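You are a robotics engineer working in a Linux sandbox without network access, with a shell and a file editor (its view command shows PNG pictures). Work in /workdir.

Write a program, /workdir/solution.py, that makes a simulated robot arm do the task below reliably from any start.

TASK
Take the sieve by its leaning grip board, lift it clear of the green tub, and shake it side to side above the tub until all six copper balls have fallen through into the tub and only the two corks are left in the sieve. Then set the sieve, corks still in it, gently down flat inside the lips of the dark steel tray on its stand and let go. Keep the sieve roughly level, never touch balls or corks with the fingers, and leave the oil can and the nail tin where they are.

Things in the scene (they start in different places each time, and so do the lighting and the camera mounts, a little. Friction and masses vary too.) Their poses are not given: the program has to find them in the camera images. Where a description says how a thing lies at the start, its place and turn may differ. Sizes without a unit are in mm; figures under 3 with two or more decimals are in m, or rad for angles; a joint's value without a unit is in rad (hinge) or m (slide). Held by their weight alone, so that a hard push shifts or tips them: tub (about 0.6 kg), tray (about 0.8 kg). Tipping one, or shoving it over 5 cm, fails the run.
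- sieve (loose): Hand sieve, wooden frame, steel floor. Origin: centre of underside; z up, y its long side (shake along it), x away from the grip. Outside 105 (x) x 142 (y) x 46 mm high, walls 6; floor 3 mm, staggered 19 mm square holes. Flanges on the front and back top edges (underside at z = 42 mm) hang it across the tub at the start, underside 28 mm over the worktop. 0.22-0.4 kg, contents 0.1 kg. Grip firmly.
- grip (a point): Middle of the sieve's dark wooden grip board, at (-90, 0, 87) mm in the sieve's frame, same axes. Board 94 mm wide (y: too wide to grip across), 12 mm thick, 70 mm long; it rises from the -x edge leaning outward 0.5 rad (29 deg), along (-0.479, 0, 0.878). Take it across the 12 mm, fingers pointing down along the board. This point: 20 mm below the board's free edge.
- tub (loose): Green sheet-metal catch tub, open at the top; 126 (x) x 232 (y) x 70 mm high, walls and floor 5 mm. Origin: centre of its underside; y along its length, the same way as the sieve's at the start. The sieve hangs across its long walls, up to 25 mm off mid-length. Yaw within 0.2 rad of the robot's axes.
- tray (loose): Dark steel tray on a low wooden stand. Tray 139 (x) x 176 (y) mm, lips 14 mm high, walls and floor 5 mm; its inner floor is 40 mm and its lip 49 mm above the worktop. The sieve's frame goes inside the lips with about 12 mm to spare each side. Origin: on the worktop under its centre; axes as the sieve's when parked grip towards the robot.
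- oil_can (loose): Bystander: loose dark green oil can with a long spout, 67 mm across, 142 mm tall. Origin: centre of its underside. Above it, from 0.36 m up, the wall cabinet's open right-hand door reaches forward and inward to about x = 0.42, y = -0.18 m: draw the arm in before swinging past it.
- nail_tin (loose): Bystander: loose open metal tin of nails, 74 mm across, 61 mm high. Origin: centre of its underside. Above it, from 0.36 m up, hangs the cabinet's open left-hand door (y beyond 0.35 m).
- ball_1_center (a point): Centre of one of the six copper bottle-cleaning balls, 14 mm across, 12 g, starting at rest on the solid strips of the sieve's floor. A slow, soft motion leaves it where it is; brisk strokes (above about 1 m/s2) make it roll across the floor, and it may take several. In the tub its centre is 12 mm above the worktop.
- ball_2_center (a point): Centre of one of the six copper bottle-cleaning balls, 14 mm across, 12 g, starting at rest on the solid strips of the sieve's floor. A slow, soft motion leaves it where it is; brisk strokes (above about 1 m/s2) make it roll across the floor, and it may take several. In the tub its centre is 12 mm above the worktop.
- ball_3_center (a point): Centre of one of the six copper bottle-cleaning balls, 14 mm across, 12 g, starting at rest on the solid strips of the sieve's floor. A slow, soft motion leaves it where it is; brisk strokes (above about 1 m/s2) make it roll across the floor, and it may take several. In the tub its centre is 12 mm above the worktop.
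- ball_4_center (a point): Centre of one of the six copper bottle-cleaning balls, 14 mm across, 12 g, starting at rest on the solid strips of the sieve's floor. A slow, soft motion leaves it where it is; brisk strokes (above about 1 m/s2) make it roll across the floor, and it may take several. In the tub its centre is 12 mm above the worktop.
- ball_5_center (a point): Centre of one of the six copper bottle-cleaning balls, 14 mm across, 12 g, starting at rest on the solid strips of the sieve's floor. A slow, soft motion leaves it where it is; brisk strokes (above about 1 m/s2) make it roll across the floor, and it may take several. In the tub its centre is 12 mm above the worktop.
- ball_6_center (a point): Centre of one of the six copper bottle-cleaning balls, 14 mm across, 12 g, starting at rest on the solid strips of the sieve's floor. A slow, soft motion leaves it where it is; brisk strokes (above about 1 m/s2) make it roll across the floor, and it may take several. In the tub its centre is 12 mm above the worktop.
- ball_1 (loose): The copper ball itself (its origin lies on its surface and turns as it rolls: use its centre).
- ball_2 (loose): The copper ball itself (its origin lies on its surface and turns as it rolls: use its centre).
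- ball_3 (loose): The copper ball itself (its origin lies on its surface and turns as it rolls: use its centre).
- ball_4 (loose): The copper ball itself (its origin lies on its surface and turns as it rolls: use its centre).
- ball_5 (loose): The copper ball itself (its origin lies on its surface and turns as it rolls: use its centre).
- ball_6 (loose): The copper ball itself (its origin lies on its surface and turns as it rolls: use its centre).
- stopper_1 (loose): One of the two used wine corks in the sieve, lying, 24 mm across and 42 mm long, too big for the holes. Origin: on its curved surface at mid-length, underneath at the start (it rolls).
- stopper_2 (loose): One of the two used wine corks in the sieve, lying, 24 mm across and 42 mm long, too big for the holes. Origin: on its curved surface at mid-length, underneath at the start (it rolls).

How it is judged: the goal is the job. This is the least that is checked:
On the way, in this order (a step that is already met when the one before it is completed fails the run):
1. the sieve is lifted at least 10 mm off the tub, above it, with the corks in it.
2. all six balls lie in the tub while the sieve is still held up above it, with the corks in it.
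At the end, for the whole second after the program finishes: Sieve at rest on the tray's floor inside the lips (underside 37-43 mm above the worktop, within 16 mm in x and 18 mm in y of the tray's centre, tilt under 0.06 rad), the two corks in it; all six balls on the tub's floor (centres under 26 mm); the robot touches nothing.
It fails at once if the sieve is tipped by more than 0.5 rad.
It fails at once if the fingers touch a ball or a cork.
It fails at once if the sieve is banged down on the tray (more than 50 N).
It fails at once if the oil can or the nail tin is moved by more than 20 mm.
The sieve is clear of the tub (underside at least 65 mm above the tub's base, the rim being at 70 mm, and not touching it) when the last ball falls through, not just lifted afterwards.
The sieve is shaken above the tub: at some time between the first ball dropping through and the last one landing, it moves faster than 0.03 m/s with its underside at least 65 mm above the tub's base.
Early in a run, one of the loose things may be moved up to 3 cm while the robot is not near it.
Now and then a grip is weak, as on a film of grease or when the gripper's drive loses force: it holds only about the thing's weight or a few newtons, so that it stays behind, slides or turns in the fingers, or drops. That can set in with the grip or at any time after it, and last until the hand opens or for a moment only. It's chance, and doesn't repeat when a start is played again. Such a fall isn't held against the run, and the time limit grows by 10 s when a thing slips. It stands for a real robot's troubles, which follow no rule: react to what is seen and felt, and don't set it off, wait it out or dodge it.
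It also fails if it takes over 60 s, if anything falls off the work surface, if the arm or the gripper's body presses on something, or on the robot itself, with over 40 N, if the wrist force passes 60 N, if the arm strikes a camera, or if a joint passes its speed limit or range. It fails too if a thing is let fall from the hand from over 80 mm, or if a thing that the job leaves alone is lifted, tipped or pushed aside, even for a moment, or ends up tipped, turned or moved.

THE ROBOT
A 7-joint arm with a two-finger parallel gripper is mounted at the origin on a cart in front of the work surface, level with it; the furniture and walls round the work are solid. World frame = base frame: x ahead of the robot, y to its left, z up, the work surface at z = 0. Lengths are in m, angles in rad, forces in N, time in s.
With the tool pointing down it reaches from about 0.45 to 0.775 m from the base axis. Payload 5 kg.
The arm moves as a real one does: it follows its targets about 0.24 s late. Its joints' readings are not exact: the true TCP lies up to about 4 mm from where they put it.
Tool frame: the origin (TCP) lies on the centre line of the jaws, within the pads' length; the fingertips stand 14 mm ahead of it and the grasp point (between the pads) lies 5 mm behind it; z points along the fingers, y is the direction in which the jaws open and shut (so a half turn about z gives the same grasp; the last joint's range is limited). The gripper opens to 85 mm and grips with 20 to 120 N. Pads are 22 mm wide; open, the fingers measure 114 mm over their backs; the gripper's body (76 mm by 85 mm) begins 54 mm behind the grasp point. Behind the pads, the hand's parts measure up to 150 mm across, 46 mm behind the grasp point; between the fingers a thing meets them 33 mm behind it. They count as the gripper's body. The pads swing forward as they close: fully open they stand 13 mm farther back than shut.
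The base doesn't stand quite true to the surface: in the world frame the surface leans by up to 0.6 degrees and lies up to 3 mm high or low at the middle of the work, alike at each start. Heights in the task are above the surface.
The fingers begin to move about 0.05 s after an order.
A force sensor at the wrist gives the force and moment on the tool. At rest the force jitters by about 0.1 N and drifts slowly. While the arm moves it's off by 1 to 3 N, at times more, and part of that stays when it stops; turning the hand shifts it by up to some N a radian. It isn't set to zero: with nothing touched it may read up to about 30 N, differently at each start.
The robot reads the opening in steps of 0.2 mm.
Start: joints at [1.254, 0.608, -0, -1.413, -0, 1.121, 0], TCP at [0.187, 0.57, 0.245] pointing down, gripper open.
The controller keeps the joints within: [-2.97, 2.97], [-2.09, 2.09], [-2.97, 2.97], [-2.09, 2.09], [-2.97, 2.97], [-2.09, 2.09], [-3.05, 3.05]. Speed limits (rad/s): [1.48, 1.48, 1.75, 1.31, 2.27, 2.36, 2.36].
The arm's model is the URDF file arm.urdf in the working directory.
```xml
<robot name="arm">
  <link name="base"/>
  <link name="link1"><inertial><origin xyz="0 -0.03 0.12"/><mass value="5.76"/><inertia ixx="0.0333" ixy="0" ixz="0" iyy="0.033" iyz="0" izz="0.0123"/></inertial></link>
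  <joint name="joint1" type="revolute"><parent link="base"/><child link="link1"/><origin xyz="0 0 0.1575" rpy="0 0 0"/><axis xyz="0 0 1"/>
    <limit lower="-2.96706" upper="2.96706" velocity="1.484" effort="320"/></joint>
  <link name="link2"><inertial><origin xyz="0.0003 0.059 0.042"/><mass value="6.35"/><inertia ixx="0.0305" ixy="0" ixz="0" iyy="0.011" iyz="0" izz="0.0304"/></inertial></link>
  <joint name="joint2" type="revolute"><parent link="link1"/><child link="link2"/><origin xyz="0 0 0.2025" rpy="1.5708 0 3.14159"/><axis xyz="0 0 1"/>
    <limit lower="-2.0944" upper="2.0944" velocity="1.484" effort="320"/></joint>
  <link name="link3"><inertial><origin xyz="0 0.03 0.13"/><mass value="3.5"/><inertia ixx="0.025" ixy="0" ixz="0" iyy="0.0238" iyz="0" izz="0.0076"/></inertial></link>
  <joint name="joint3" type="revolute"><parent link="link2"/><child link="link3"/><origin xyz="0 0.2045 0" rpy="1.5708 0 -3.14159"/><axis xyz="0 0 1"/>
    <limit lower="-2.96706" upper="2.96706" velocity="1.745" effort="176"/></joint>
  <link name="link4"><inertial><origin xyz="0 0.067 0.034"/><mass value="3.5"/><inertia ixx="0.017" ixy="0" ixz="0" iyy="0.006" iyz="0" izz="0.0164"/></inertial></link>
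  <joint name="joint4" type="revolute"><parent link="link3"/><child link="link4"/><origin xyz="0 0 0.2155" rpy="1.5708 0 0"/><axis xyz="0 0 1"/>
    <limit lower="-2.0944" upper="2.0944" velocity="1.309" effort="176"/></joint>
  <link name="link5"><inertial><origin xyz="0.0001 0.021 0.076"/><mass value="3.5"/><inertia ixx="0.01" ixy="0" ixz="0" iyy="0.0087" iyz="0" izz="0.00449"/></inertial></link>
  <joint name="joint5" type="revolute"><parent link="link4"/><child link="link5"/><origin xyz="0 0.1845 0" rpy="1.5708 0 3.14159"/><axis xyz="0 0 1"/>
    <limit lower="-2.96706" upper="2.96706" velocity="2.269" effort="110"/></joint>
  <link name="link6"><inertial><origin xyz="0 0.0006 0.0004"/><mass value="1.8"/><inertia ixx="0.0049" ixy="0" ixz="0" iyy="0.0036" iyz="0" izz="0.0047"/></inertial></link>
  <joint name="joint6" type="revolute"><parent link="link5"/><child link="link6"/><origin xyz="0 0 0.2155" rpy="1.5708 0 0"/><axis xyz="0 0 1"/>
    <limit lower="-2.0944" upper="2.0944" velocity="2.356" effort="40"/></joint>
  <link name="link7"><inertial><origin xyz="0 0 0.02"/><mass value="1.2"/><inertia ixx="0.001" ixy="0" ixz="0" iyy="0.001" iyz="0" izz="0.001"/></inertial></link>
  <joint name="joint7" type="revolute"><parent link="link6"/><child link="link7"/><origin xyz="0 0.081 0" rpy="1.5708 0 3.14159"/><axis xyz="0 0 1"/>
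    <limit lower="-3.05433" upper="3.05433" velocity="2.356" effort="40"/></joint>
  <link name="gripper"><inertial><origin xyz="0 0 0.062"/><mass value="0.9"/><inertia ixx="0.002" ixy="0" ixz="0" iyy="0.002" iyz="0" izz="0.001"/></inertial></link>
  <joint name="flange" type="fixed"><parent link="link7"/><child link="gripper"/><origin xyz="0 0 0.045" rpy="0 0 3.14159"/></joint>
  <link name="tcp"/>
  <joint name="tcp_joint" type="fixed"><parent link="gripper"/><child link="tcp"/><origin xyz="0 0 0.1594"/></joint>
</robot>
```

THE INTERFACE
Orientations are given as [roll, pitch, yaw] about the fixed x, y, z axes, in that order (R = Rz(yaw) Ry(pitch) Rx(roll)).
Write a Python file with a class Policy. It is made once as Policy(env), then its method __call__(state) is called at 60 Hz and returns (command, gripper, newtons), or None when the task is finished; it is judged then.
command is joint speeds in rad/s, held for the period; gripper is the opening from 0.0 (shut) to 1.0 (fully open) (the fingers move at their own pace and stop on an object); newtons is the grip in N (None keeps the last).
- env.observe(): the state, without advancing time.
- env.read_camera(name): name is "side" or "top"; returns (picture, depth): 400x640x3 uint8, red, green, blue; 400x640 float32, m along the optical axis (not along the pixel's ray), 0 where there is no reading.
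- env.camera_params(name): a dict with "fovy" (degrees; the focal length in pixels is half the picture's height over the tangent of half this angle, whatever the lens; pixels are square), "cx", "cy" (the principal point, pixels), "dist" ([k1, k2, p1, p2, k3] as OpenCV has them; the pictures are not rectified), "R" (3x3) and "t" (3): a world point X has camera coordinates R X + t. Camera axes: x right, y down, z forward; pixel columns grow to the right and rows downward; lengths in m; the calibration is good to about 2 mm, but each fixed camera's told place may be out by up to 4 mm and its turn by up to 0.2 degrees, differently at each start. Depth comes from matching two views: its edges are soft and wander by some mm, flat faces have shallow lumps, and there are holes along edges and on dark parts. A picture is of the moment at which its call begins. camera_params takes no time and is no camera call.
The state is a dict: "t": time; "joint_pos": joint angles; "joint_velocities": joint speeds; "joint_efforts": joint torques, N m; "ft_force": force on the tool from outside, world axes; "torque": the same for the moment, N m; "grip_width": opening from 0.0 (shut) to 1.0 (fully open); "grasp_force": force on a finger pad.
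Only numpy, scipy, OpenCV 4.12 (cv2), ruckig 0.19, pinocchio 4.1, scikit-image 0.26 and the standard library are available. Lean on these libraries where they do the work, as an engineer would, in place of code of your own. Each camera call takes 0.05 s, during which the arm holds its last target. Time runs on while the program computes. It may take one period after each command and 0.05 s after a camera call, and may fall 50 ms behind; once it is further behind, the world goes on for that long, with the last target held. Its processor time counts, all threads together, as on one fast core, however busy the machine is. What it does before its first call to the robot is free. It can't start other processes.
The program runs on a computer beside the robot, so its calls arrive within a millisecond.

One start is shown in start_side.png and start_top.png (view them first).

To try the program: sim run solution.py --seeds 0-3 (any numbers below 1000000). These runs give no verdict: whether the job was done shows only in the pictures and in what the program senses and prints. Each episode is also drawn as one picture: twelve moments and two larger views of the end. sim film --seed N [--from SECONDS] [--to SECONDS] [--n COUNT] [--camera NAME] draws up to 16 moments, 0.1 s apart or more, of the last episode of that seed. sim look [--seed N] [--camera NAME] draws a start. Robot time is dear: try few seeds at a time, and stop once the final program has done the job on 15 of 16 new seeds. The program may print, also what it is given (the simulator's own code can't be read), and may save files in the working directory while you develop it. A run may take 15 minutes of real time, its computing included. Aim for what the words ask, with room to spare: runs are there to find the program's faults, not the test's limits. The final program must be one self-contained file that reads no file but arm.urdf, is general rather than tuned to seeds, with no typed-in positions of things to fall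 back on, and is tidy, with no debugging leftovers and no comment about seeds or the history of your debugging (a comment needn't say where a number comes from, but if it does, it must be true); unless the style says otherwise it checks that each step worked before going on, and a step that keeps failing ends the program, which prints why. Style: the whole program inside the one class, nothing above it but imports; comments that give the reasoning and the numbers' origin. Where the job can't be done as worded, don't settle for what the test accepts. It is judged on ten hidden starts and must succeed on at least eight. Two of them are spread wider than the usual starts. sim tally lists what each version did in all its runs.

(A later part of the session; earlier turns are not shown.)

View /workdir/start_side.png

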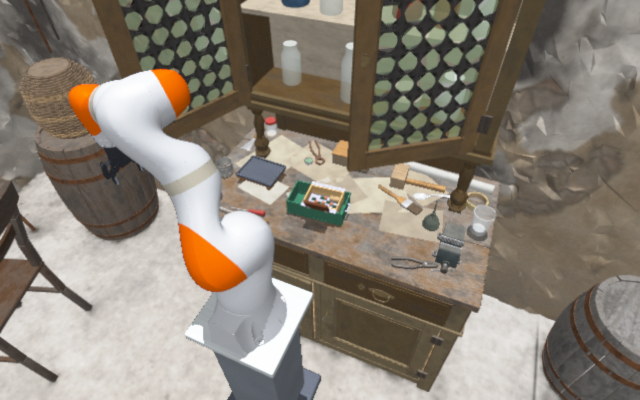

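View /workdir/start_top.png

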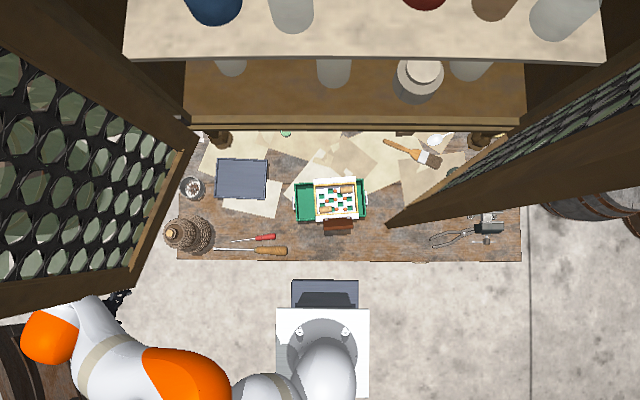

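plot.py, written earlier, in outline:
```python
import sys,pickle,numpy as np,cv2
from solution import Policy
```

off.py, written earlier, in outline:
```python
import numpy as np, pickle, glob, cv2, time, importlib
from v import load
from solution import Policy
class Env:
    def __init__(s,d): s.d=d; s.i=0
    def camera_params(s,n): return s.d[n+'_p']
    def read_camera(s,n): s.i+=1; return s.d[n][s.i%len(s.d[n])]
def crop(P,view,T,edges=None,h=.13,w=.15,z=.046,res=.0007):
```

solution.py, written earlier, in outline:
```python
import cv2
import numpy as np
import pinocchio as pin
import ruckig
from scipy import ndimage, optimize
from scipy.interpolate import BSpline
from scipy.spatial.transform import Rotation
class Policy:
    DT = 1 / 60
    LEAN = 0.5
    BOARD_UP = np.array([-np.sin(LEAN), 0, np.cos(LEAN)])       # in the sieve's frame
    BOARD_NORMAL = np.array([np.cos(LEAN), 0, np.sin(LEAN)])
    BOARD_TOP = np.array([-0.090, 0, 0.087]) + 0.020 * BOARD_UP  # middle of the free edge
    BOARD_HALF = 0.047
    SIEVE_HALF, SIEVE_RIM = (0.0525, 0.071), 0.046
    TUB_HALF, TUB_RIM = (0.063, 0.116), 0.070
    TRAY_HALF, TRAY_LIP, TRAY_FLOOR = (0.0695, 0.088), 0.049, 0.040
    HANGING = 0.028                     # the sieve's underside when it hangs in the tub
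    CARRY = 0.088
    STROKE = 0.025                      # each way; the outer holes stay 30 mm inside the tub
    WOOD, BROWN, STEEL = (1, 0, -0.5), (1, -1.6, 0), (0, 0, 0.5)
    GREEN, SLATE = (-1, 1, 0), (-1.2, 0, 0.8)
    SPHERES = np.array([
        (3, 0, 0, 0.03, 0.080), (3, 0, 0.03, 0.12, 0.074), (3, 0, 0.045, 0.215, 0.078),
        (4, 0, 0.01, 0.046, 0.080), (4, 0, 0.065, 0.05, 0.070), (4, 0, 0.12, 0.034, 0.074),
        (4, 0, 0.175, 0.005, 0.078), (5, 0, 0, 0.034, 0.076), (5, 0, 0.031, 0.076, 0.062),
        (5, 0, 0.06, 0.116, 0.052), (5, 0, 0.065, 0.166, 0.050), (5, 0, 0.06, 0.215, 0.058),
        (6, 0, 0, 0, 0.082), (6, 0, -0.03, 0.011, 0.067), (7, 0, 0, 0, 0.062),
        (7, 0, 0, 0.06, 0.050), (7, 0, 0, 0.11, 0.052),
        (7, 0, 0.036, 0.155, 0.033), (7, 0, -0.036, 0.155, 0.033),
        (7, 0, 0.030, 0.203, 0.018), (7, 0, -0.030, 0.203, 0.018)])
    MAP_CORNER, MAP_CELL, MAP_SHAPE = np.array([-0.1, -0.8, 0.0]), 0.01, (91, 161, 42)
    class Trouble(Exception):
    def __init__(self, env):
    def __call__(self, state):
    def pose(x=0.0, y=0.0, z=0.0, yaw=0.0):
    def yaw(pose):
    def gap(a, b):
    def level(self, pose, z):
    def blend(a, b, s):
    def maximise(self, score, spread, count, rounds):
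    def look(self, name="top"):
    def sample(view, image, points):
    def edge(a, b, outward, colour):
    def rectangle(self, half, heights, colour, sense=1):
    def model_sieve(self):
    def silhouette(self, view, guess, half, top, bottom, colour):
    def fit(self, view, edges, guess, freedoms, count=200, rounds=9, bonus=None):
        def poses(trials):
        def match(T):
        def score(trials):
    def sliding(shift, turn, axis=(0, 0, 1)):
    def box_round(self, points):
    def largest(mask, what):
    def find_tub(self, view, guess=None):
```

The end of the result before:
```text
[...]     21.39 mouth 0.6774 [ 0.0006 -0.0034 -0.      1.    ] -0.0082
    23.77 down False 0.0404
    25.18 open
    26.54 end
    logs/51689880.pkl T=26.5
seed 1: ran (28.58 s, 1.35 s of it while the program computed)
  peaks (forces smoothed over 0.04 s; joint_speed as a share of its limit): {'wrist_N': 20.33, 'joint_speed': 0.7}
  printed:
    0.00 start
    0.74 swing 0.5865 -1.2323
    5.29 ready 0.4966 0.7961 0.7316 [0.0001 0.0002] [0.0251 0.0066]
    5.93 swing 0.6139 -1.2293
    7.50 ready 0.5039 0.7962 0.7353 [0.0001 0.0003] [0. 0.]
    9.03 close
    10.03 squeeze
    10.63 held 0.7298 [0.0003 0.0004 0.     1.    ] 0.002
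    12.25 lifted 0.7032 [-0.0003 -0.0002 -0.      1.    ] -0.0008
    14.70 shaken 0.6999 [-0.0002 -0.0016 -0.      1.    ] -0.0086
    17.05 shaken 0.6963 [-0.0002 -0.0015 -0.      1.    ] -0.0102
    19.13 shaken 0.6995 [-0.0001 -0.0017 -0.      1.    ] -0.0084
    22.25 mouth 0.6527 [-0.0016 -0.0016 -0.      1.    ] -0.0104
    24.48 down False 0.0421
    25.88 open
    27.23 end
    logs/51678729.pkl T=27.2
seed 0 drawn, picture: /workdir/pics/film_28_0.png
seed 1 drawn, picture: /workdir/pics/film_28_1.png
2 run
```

```bash
cd /workdir; python3 -c "
from plot import *
plot('logs/51689880.pkl',6,99,'z1.png');plot('logs/51678729.pkl',7,99,'z2.png')"
```

View /workdir/pics/film_28_0.png

View /workdir/z1.png

View /workdir/z2.png

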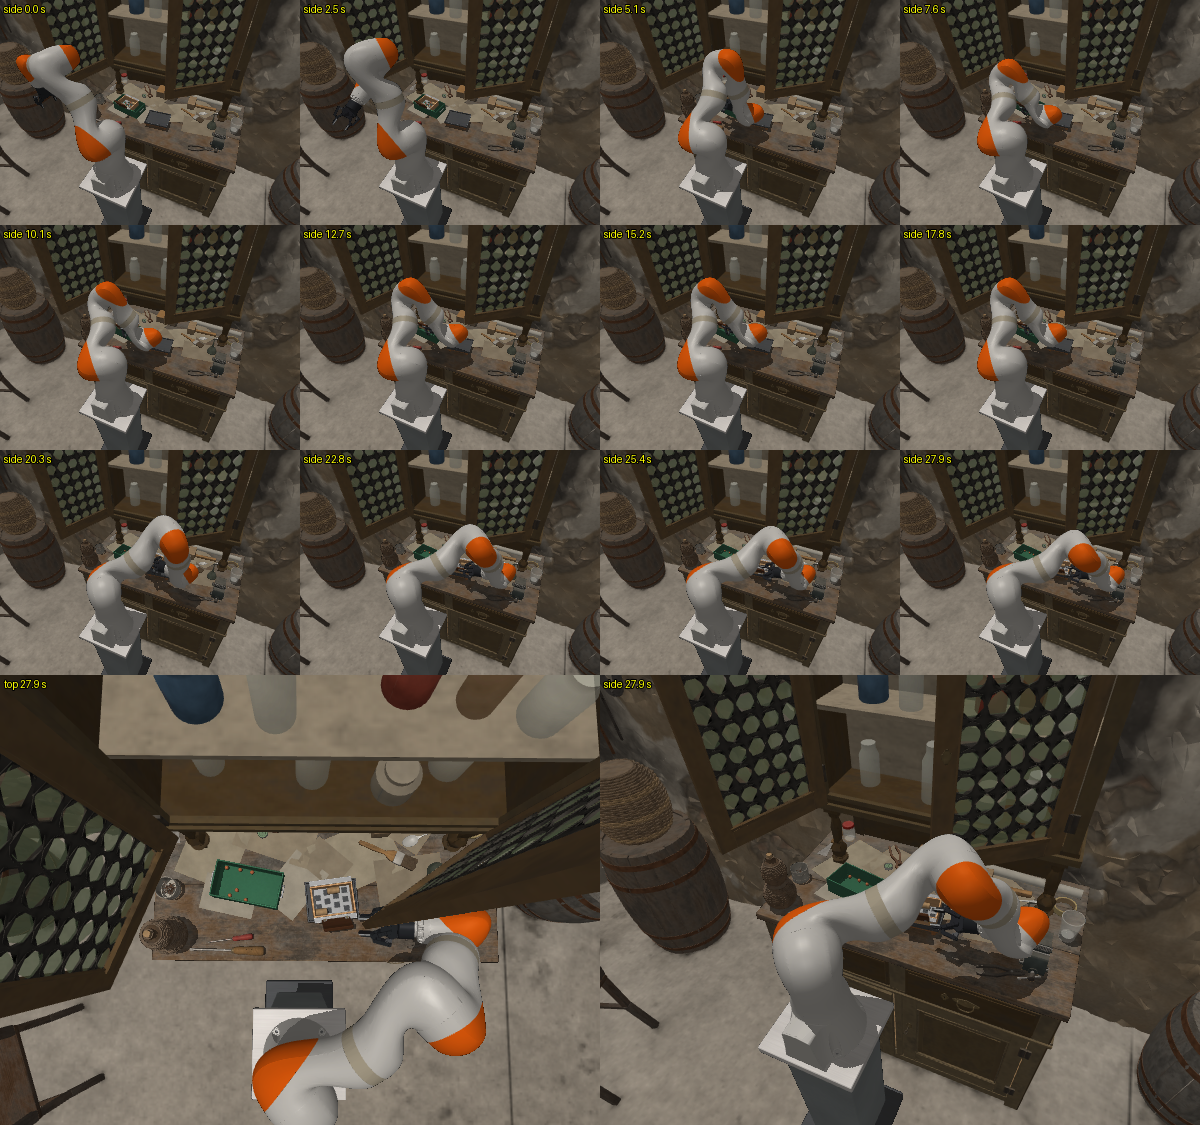

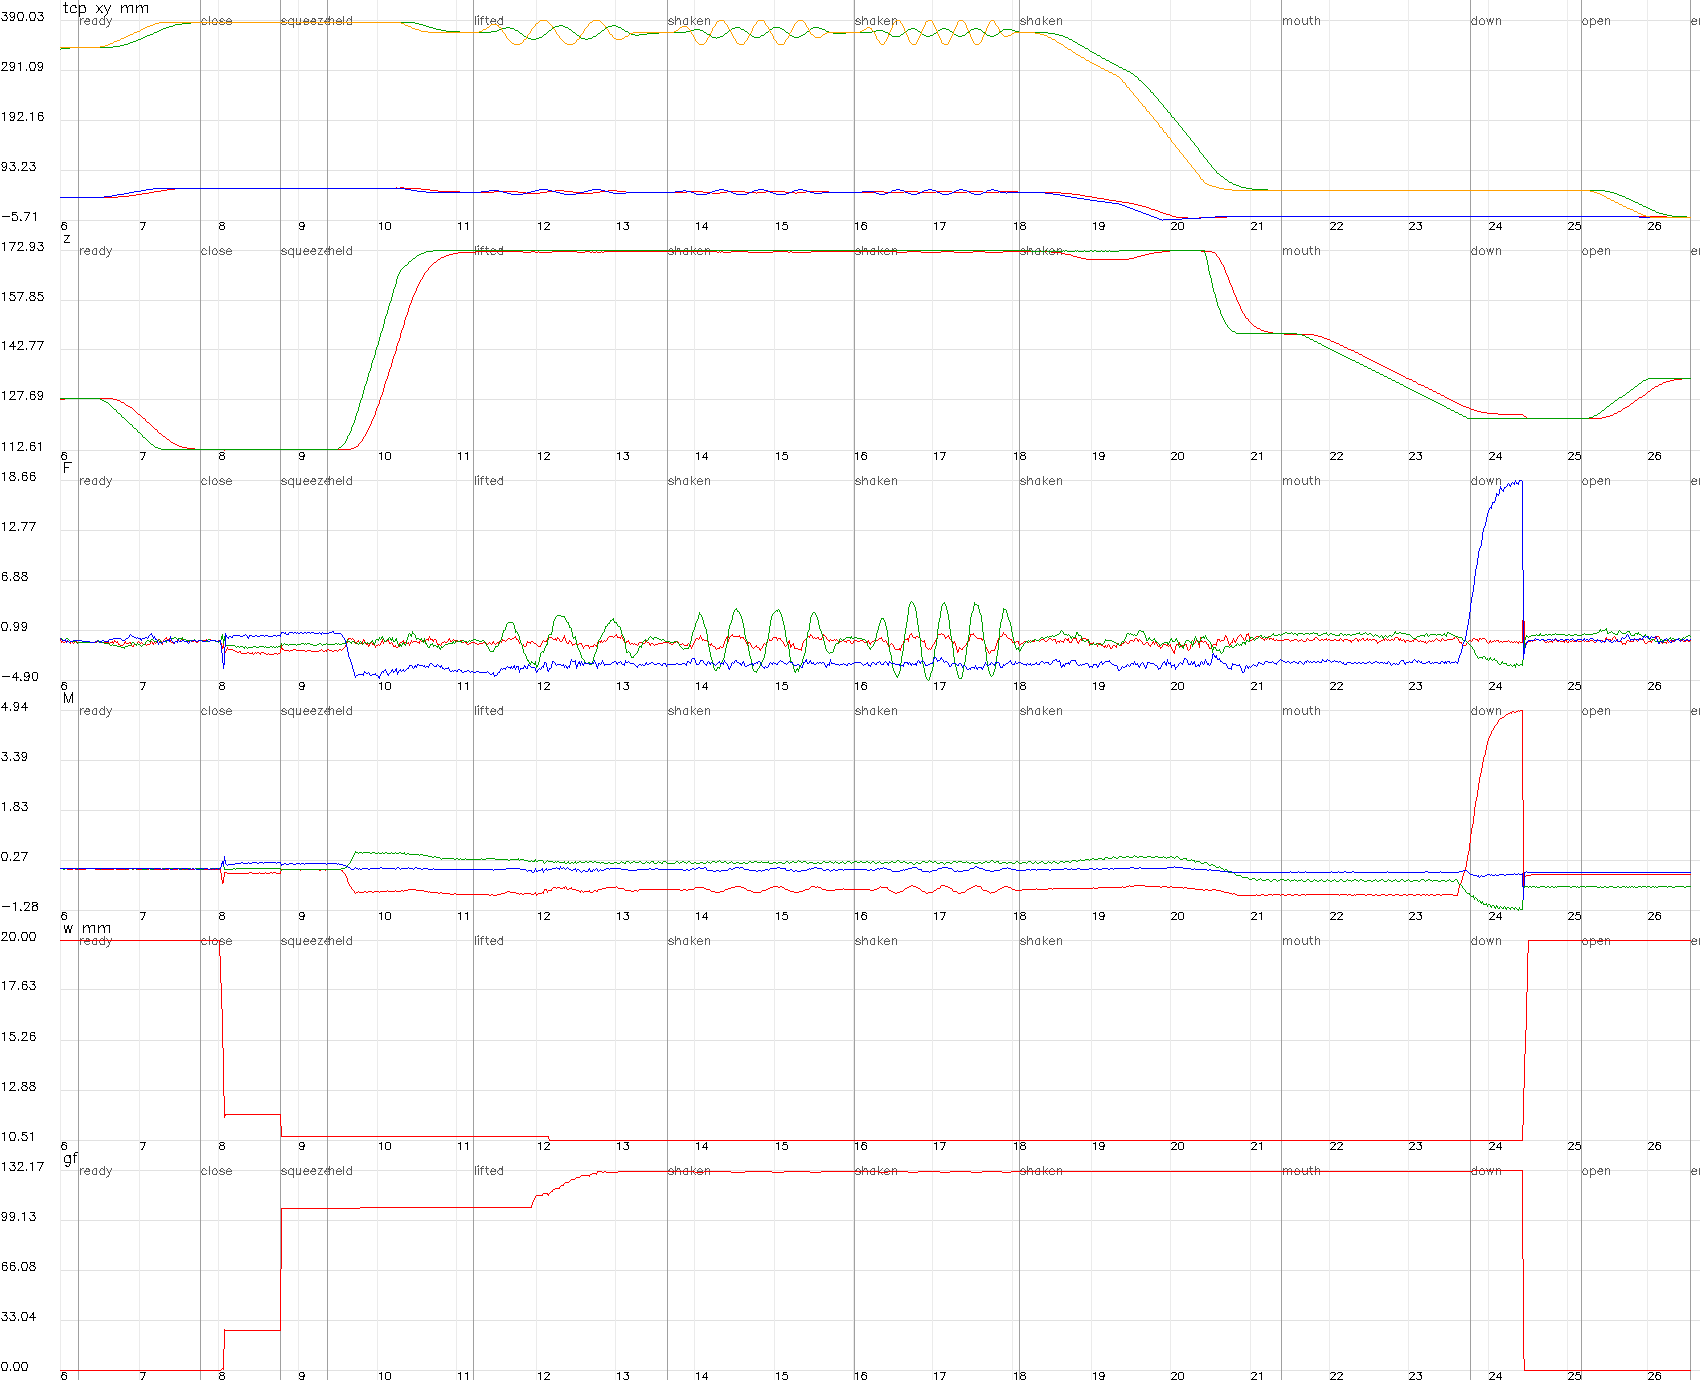

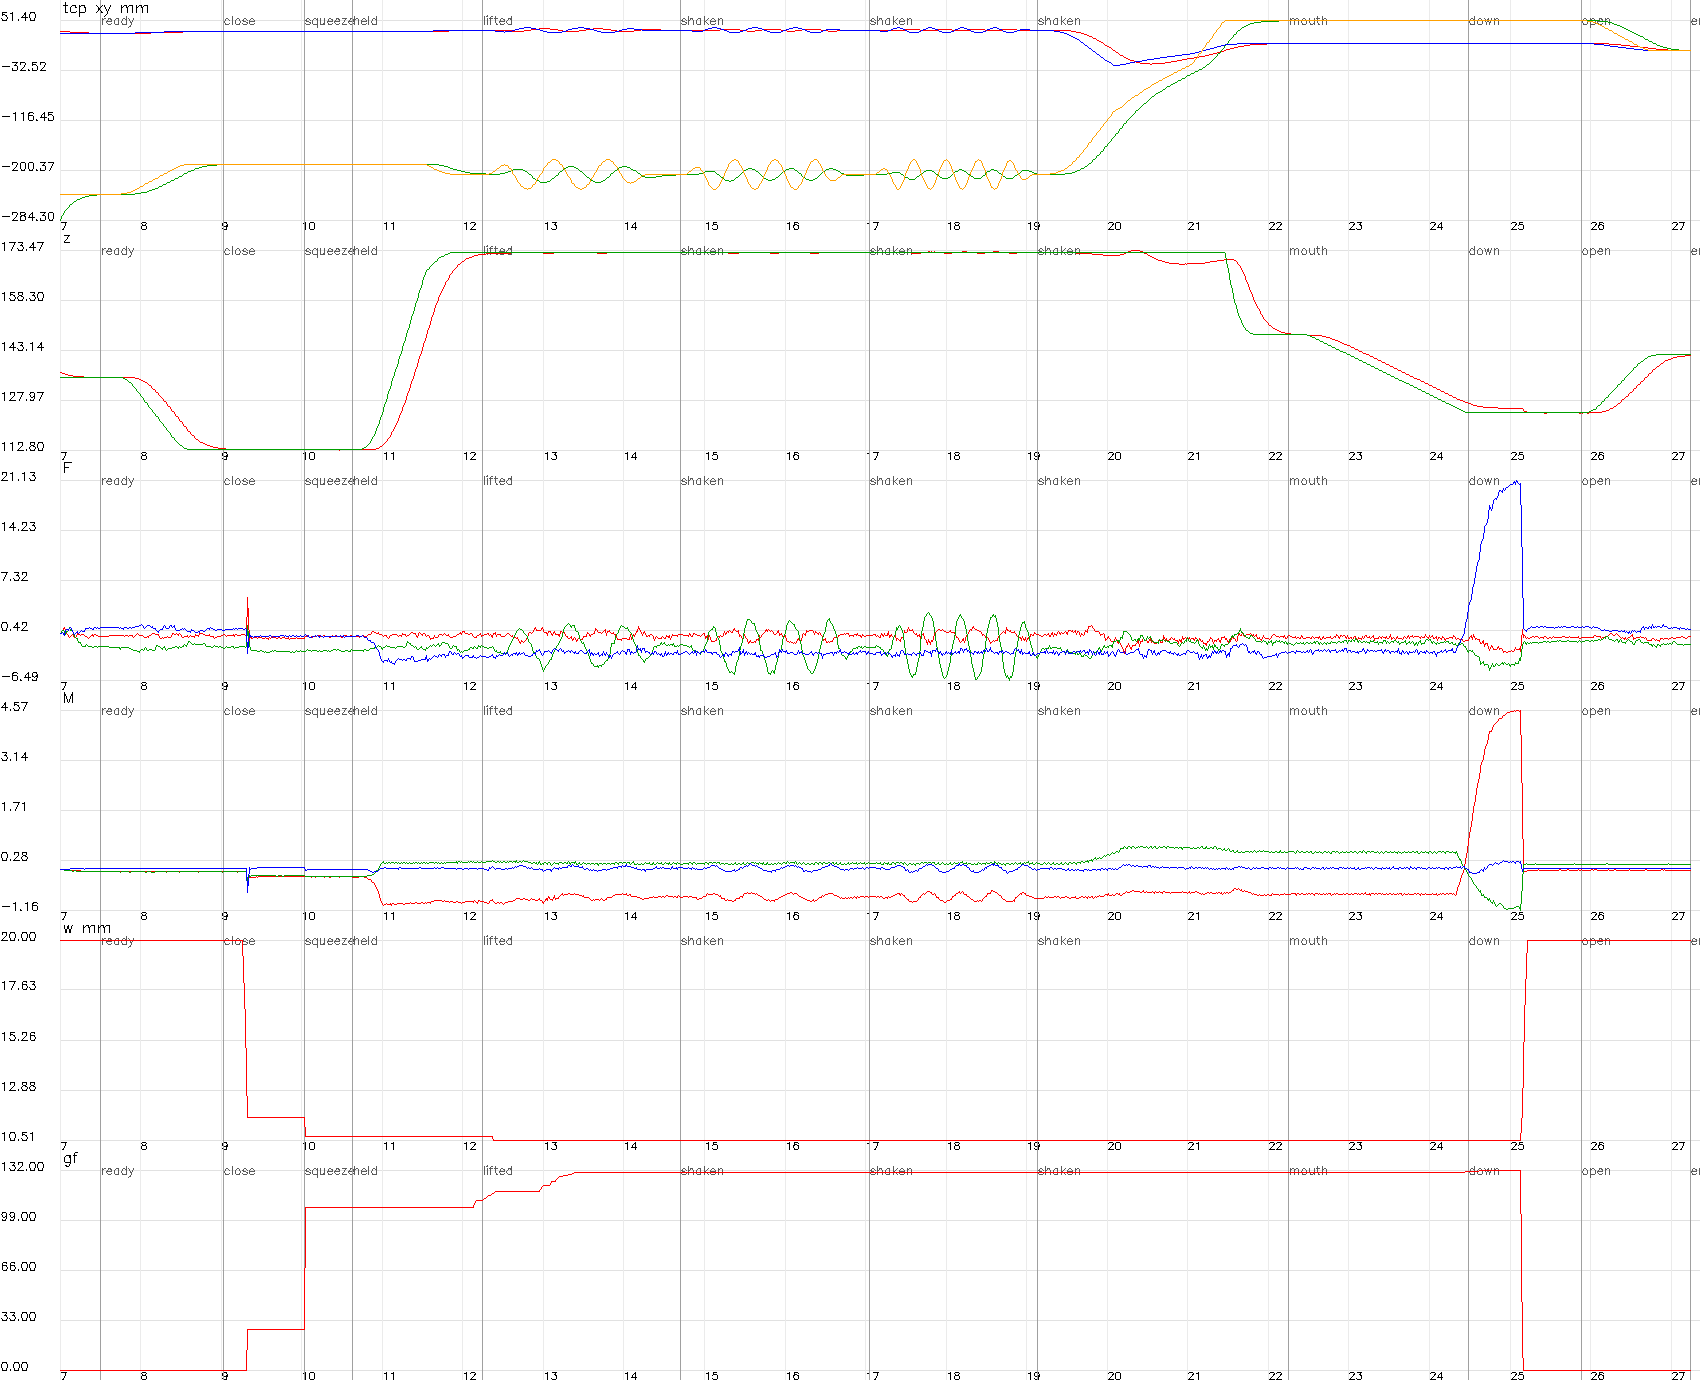

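```bash
cd /workdir; cat > pics.py <<'E'
from off import *
import sys
class LEnv:
    def __init__(s,d): s.d=d
    def camera_params(s,n): return s.d['cams'][n]
    def read_camera(s,n): return s.p['im'],s.p['dep']
def views(f):
    d=pickle.load(open(f,'rb')); e=LEnv(d); P=Policy(e)
    for p in d['pics']:
        e.p=p; yield P,p,P.look(p['n'])
if __name__=='__main__':
  ims=[]
  for f in sys.argv[1:]:
    for P,p,v in views(f):
        if p['n']=='top' and p['hold'] is not None:
            T=P.tcp(p['q'])@np.linalg.inv(p['hold']); im=crop(P,v,T,h=.15,w=.15,z=.02); cv2.putText(im,'%.1f'%p['t'],(5,15),0,.5,(0,0,255)); ims.append(im)
  sheet(ims,4,'z1.png')
E
python3 pics.py logs/51689880.pkl logs/51678729.pkl; python3 - <<'E'
import pickle,numpy as np
from solution import Policy
P=Policy(None)
d=pickle.load(open('/workdir/logs/51678729.pkl','rb'));L=d['log'];t=L[:,0]
a=(P.frames(L[:,1:8])[:,6]@P.tool)[:,1,3]; b=(P.frames(L[:,8:15])[:,6]@P.tool)[:,1,3]
for t0,f in((12.25,1.5),(14.7,2),(17.05,2.5)):
    m=(t>t0+.7)&(t<t0+1.7); B=np.c_[np.sin(2*np.pi*f*t[m]),np.cos(2*np.pi*f*t[m]),t[m]*0+1]
    x=np.linalg.lstsq(B,a[m],rcond=None)[0];y=np.linalg.lstsq(B,b[m],rcond=None)[0]; h=complex(*x[:2])/complex(*y[:2]); print(f,abs(h),np.angle(h))
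E
```

View /workdir/z1.png

```text
1.5 0.5416097601709425 -1.9855195316248258
2 0.401929362395729 -2.4438403557573407
2.5 0.3074185895143395 -2.8205147674469853
```

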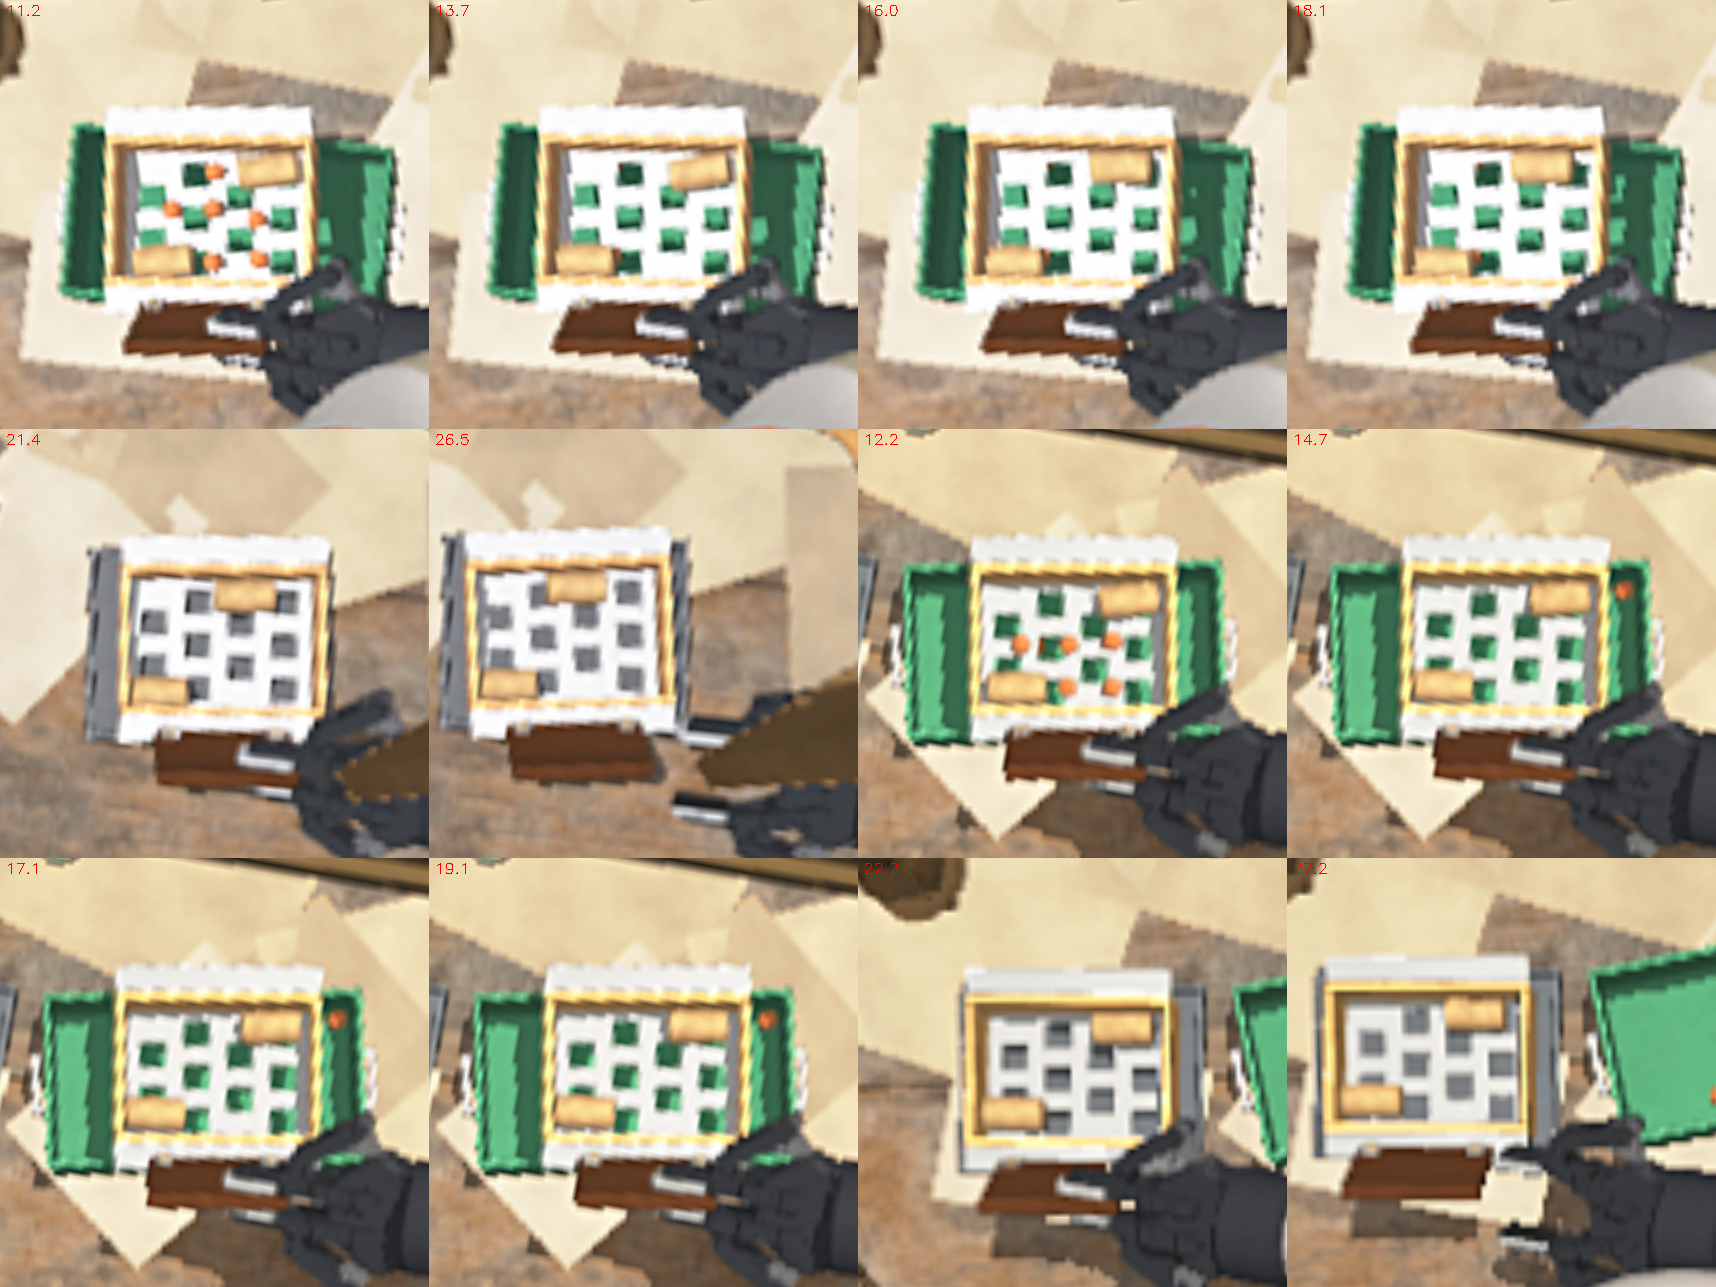

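```bash
cd /workdir; cat > off4.py <<'E'
from pics import *
from scipy import ndimage
np.set_printoptions(linewidth=220,suppress=True,precision=2)
def peaks(P,v,T):
    y,x=np.meshgrid(np.arange(-.066,.0661,.002),np.arange(-.048,.0481,.002))
    X=np.dstack([x,y,x*0+.012])@T[:3,:3].T+T[:3,3]
    r,g,b=ndimage.gaussian_filter(P.sample(v,v['rgb'],X),(1,1,0)).transpose(2,0,1)
    c=((r-g)-.75*np.abs(g-b))/(r+60)
    pk=(c==ndimage.maximum_filter(c,7)); return np.sort(c[pk])[::-1][:9]
acc=[]
for i,d in enumerate(load()):
    P=Policy(Env(d)); v=P.look(); tub,m=P.find_tub(v); sv,_=P.find_hanging_sieve(v,tub); print(i,peaks(P,v,sv))
    acc.append(crop(P,v,sv,h=.08,w=.08,z=.003,res=.00025))
ims=[np.mean(acc,0).astype(np.uint8)];acc=[]
for f in sorted(glob.glob('logs/*.pkl')):
    for P,p,v in views(f):
        if p['n']=='top' and p['hold'] is not None:
            T=P.tcp(p['q'])@np.linalg.inv(p['hold']); T,_=P.fit(v,P.sieve_edges,T,P.sliding(.004,.02)); print(round(p['t'],1),peaks(P,v,T))
            if 13<p['t']<24: acc.append(crop(P,v,T,h=.08,w=.08,z=.003,res=.00025))
ims.append(np.mean(acc,0).astype(np.uint8))
for im in ims:
    for y in(-.045,-.015,.015,.045):
        for x in np.arange(-.03,.031,.015): cv2.drawMarker(im,(int((.08-y)/.00025),int((.08-x)/.00025)),(0,0,255),0,10)
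sheet(ims,2,'z1.png')
E
python3 off4.py
```

View /workdir/z1.png

```text
0 [0.19 0.19 0.18 0.18 0.18 0.17 0.15 0.04 0.04]
1 [0.2  0.2  0.2  0.2  0.2  0.18 0.05 0.05 0.05]
2 [0.18 0.18 0.17 0.17 0.16 0.13 0.08 0.07 0.07]
3 [0.2  0.19 0.19 0.18 0.17 0.16 0.07 0.07 0.06]
4 [0.1  0.1  0.1  0.09 0.08 0.08 0.08 0.08 0.08]
5 [0.12 0.12 0.11 0.11 0.1  0.09 0.09 0.09 0.08]
6 [0.15 0.14 0.14 0.13 0.13 0.13 0.13 0.07 0.07]
7 [0.16 0.14 0.14 0.13 0.13 0.13 0.11 0.07 0.06]
8 [0.14 0.13 0.12 0.12 0.11 0.11 0.09 0.08 0.08]
9 [0.18 0.18 0.18 0.18 0.17 0.17 0.07 0.06 0.05]
10 [0.15 0.15 0.14 0.14 0.13 0.13 0.06 0.06 0.06]
11 [0.2  0.2  0.2  0.19 0.19 0.19 0.06 0.06 0.06]
12 [0.16 0.16 0.16 0.14 0.14 0.14 0.06 0.05 0.04]
13 [0.17 0.16 0.16 0.14 0.14 0.14 0.02 0.02 0.02]
14 [0.2  0.18 0.17 0.17 0.17 0.14 0.07 0.06 0.06]
15 [0.2  0.19 0.19 0.19 0.19 0.19 0.05 0.04 0.04]
16 [0.16 0.16 0.16 0.16 0.14 0.14 0.04 0.03 0.03]
17 [0.13 0.13 0.13 0.13 0.12 0.11 0.04 0.04 0.03]
18 [0.21 0.2  0.2  0.2  0.18 0.18 0.04 0.03 0.03]
19 [0.22 0.22 0.21 0.21 0.2  0.19 0.06 0.06 0.06]
20 [0.15 0.15 0.15 0.14 0.13 0.12 0.06 0.06 0.06]
21 [0.22 0.21 0.21 0.21 0.2  0.2  0.04 0.04 0.04]
22 [0.13 0.12 0.11 0.1  0.1  0.09 0.08 0.05 0.05]
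23 [0.25 0.22 0.22 0.21 0.21 0.21 0.06 0.06 0.06]
24 [0.17 0.15 0.15 0.15 0.13 0.13 0.06 0.05 0.05]
25 [0.22 0.21 0.21 0.2  0.2  0.2  0.09 0.09 0.08]
12.2 [0.18 0.18 0.17 0.17 0.17 0.08 0.04 0.04 0.04]
14.7 [0.04 0.04 0.03 0.03 0.03 0.03 0.03 0.03 0.03]
17.1 [0.04 0.04 0.04 0.04 0.04 0.04 0.04 0.03 0.03]
19.1 [0.04 0.04 0.04 0.04 0.04 0.04 0.04 0.04 0.03]
22.2 [0.04 0.04 0.03 0.03 0.03 0.03 0.03 0.03 0.03]
27.2 [0.05 0.04 0.04 0.04 0.03 0.03 0.03 0.03 0.03]
11.2 [0.21 0.2  0.2  0.19 0.19 0.19 0.07 0.07 0.06]
13.7 [0.1  0.07 0.07 0.07 0.07 0.06 0.06 0.06 0.06]
16.0 [0.1  0.07 0.06 0.06 0.06 0.06 0.06 0.06 0.06]
18.1 [0.14 0.07 0.07 0.06 0.06 0.06 0.06 0.06 0.06]
21.4 [0.07 0.06 0.06 0.06 0.06 0.06 0.04 0.04 0.03]
26.5 [0.06 0.06 0.06 0.06 0.06 0.06 0.06 0.06 0.05]
```

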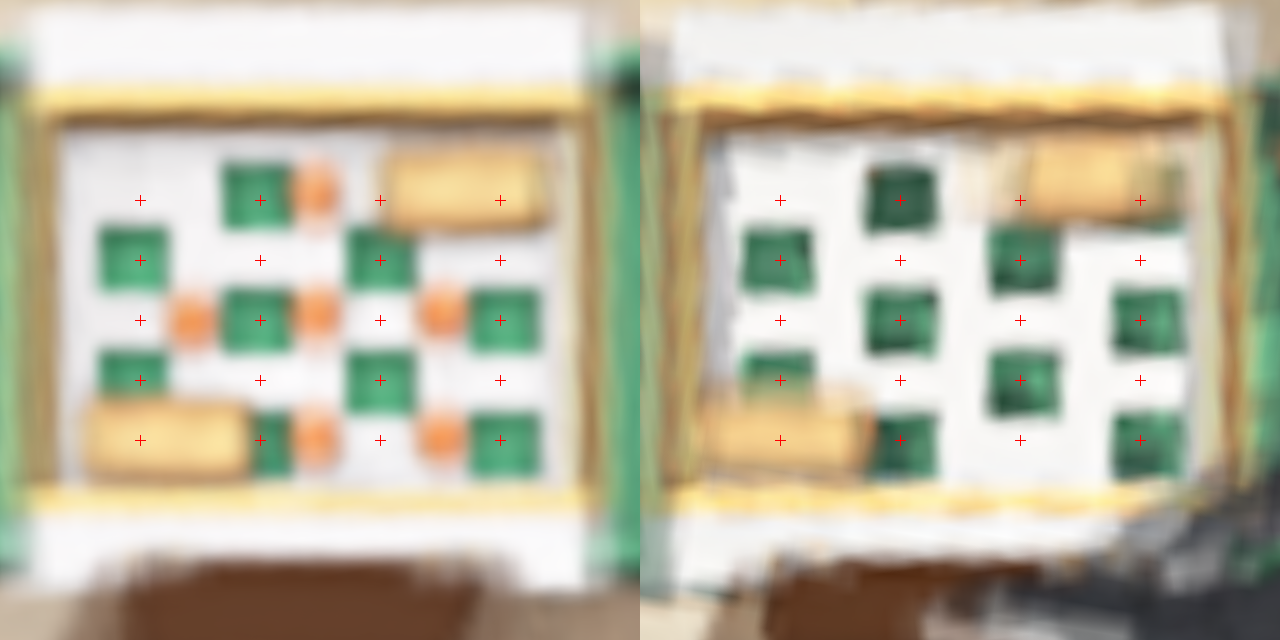

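```bash
cd /workdir; cat > off4.py <<'E'
from pics import *
from scipy import ndimage
np.set_printoptions(linewidth=220,suppress=True,precision=2)
y,x=np.meshgrid(np.arange(-.066,.0661,.002),np.arange(-.048,.0481,.002))
data=[]
for i,d in enumerate(load()):
    P=Policy(Env(d)); v=P.look(); tub,m=P.find_tub(v); T,_=P.find_hanging_sieve(v,tub)
    data.append(P.sample(v,v['rgb'],np.dstack([x,y,x*0+.012])@T[:3,:3].T+T[:3,3]))
B=[(0.031,0),(0,.031),(0,0),(0,-.031),(-.031,0),(-.031,-.031)]
near=[np.hypot(x-a,y-b) for a,b in B]; far=np.min(near,0)>.014
for sg in(.7,1.2):
 for k in(0,.25,.5,.75):
  for off in(60,1e4):
    lo=[];hi=[];med=[]
    for im in data:
        r,g,b=ndimage.gaussian_filter(im,(sg,sg,0)).transpose(2,0,1); c=((r-g)-k*np.abs(g-b))/(r+off)*(200+off)
        pk=[c[n<.008].max() for n in near]; lo.append(min(pk)); med.append(np.median(pk)); hi.append(c[far].max())
    lo,hi,med=map(np.array,(lo,hi,med)); print(sg,k,off,'ball min %.0f other max %.0f'%(lo.min(),hi.max()),np.sort(lo/med)[:3],np.sort(hi/med)[-5:],np.argsort(hi/med)[-3:])
sheet([cv2.resize(im[::-1,::-1,::-1].astype(np.uint8),None,fx=5,fy=5) for im in data[:10]],5,'z1.png')
E
python3 off4.py
```

```text
0.7 0 60 ball min 63 other max 53 [0.89 0.92 0.93] [0.63 0.65 0.69 0.73 0.8 ] [ 8 22  5]
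0.7 0 10000.0 ball min 70 other max 57 [0.88 0.92 0.92] [0.58 0.59 0.59 0.59 0.6 ] [8 7 5]
0.7 0.25 60 ball min 47 other max 43 [0.8  0.89 0.91] [0.59 0.65 0.67 0.67 0.78] [ 8 22  5]
0.7 0.25 10000.0 ball min 57 other max 41 [0.84 0.91 0.91] [0.5  0.53 0.55 0.56 0.57] [22  5  4]
0.7 0.5 60 ball min 36 other max 33 [0.77 0.8  0.87] [0.55 0.63 0.65 0.67 0.74] [22  4  5]
0.7 0.5 10000.0 ball min 43 other max 27 [0.81 0.84 0.86] [0.45 0.46 0.47 0.49 0.54] [22  5  4]
0.7 0.75 60 ball min 25 other max 26 [0.73 0.76 0.8 ] [0.5  0.62 0.67 0.7  0.76] [22  5  4]
0.7 0.75 10000.0 ball min 30 other max 23 [0.78 0.82 0.84] [0.4  0.41 0.45 0.47 0.62] [22  5  4]
1.2 0 60 ball min 51 other max 49 [0.91 0.92 0.92] [0.66 0.68 0.74 0.76 0.86] [22  8  5]
1.2 0 10000.0 ball min 58 other max 51 [0.86 0.89 0.92] [0.57 0.57 0.59 0.61 0.68] [4 7 5]
1.2 0.25 60 ball min 38 other max 39 [0.9  0.9  0.92] [0.65 0.69 0.72 0.78 0.82] [22  8  5]
1.2 0.25 10000.0 ball min 44 other max 37 [0.89 0.9  0.91] [0.53 0.53 0.55 0.58 0.61] [22  4  5]
1.2 0.5 60 ball min 28 other max 29 [0.86 0.86 0.9 ] [0.63 0.73 0.77 0.83 0.9 ] [8 4 5]
1.2 0.5 10000.0 ball min 31 other max 24 [0.86 0.88 0.91] [0.43 0.52 0.54 0.63 0.7 ] [22  5  4]
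1.2 0.75 60 ball min 14 other max 27 [0.7  0.79 0.82] [0.64 0.82 0.83 0.93 1.  ] [8 5 4]
1.2 0.75 10000.0 ball min 17 other max 22 [0.74 0.82 0.84] [0.5  0.56 0.56 0.66 0.87] [8 5 4]
```

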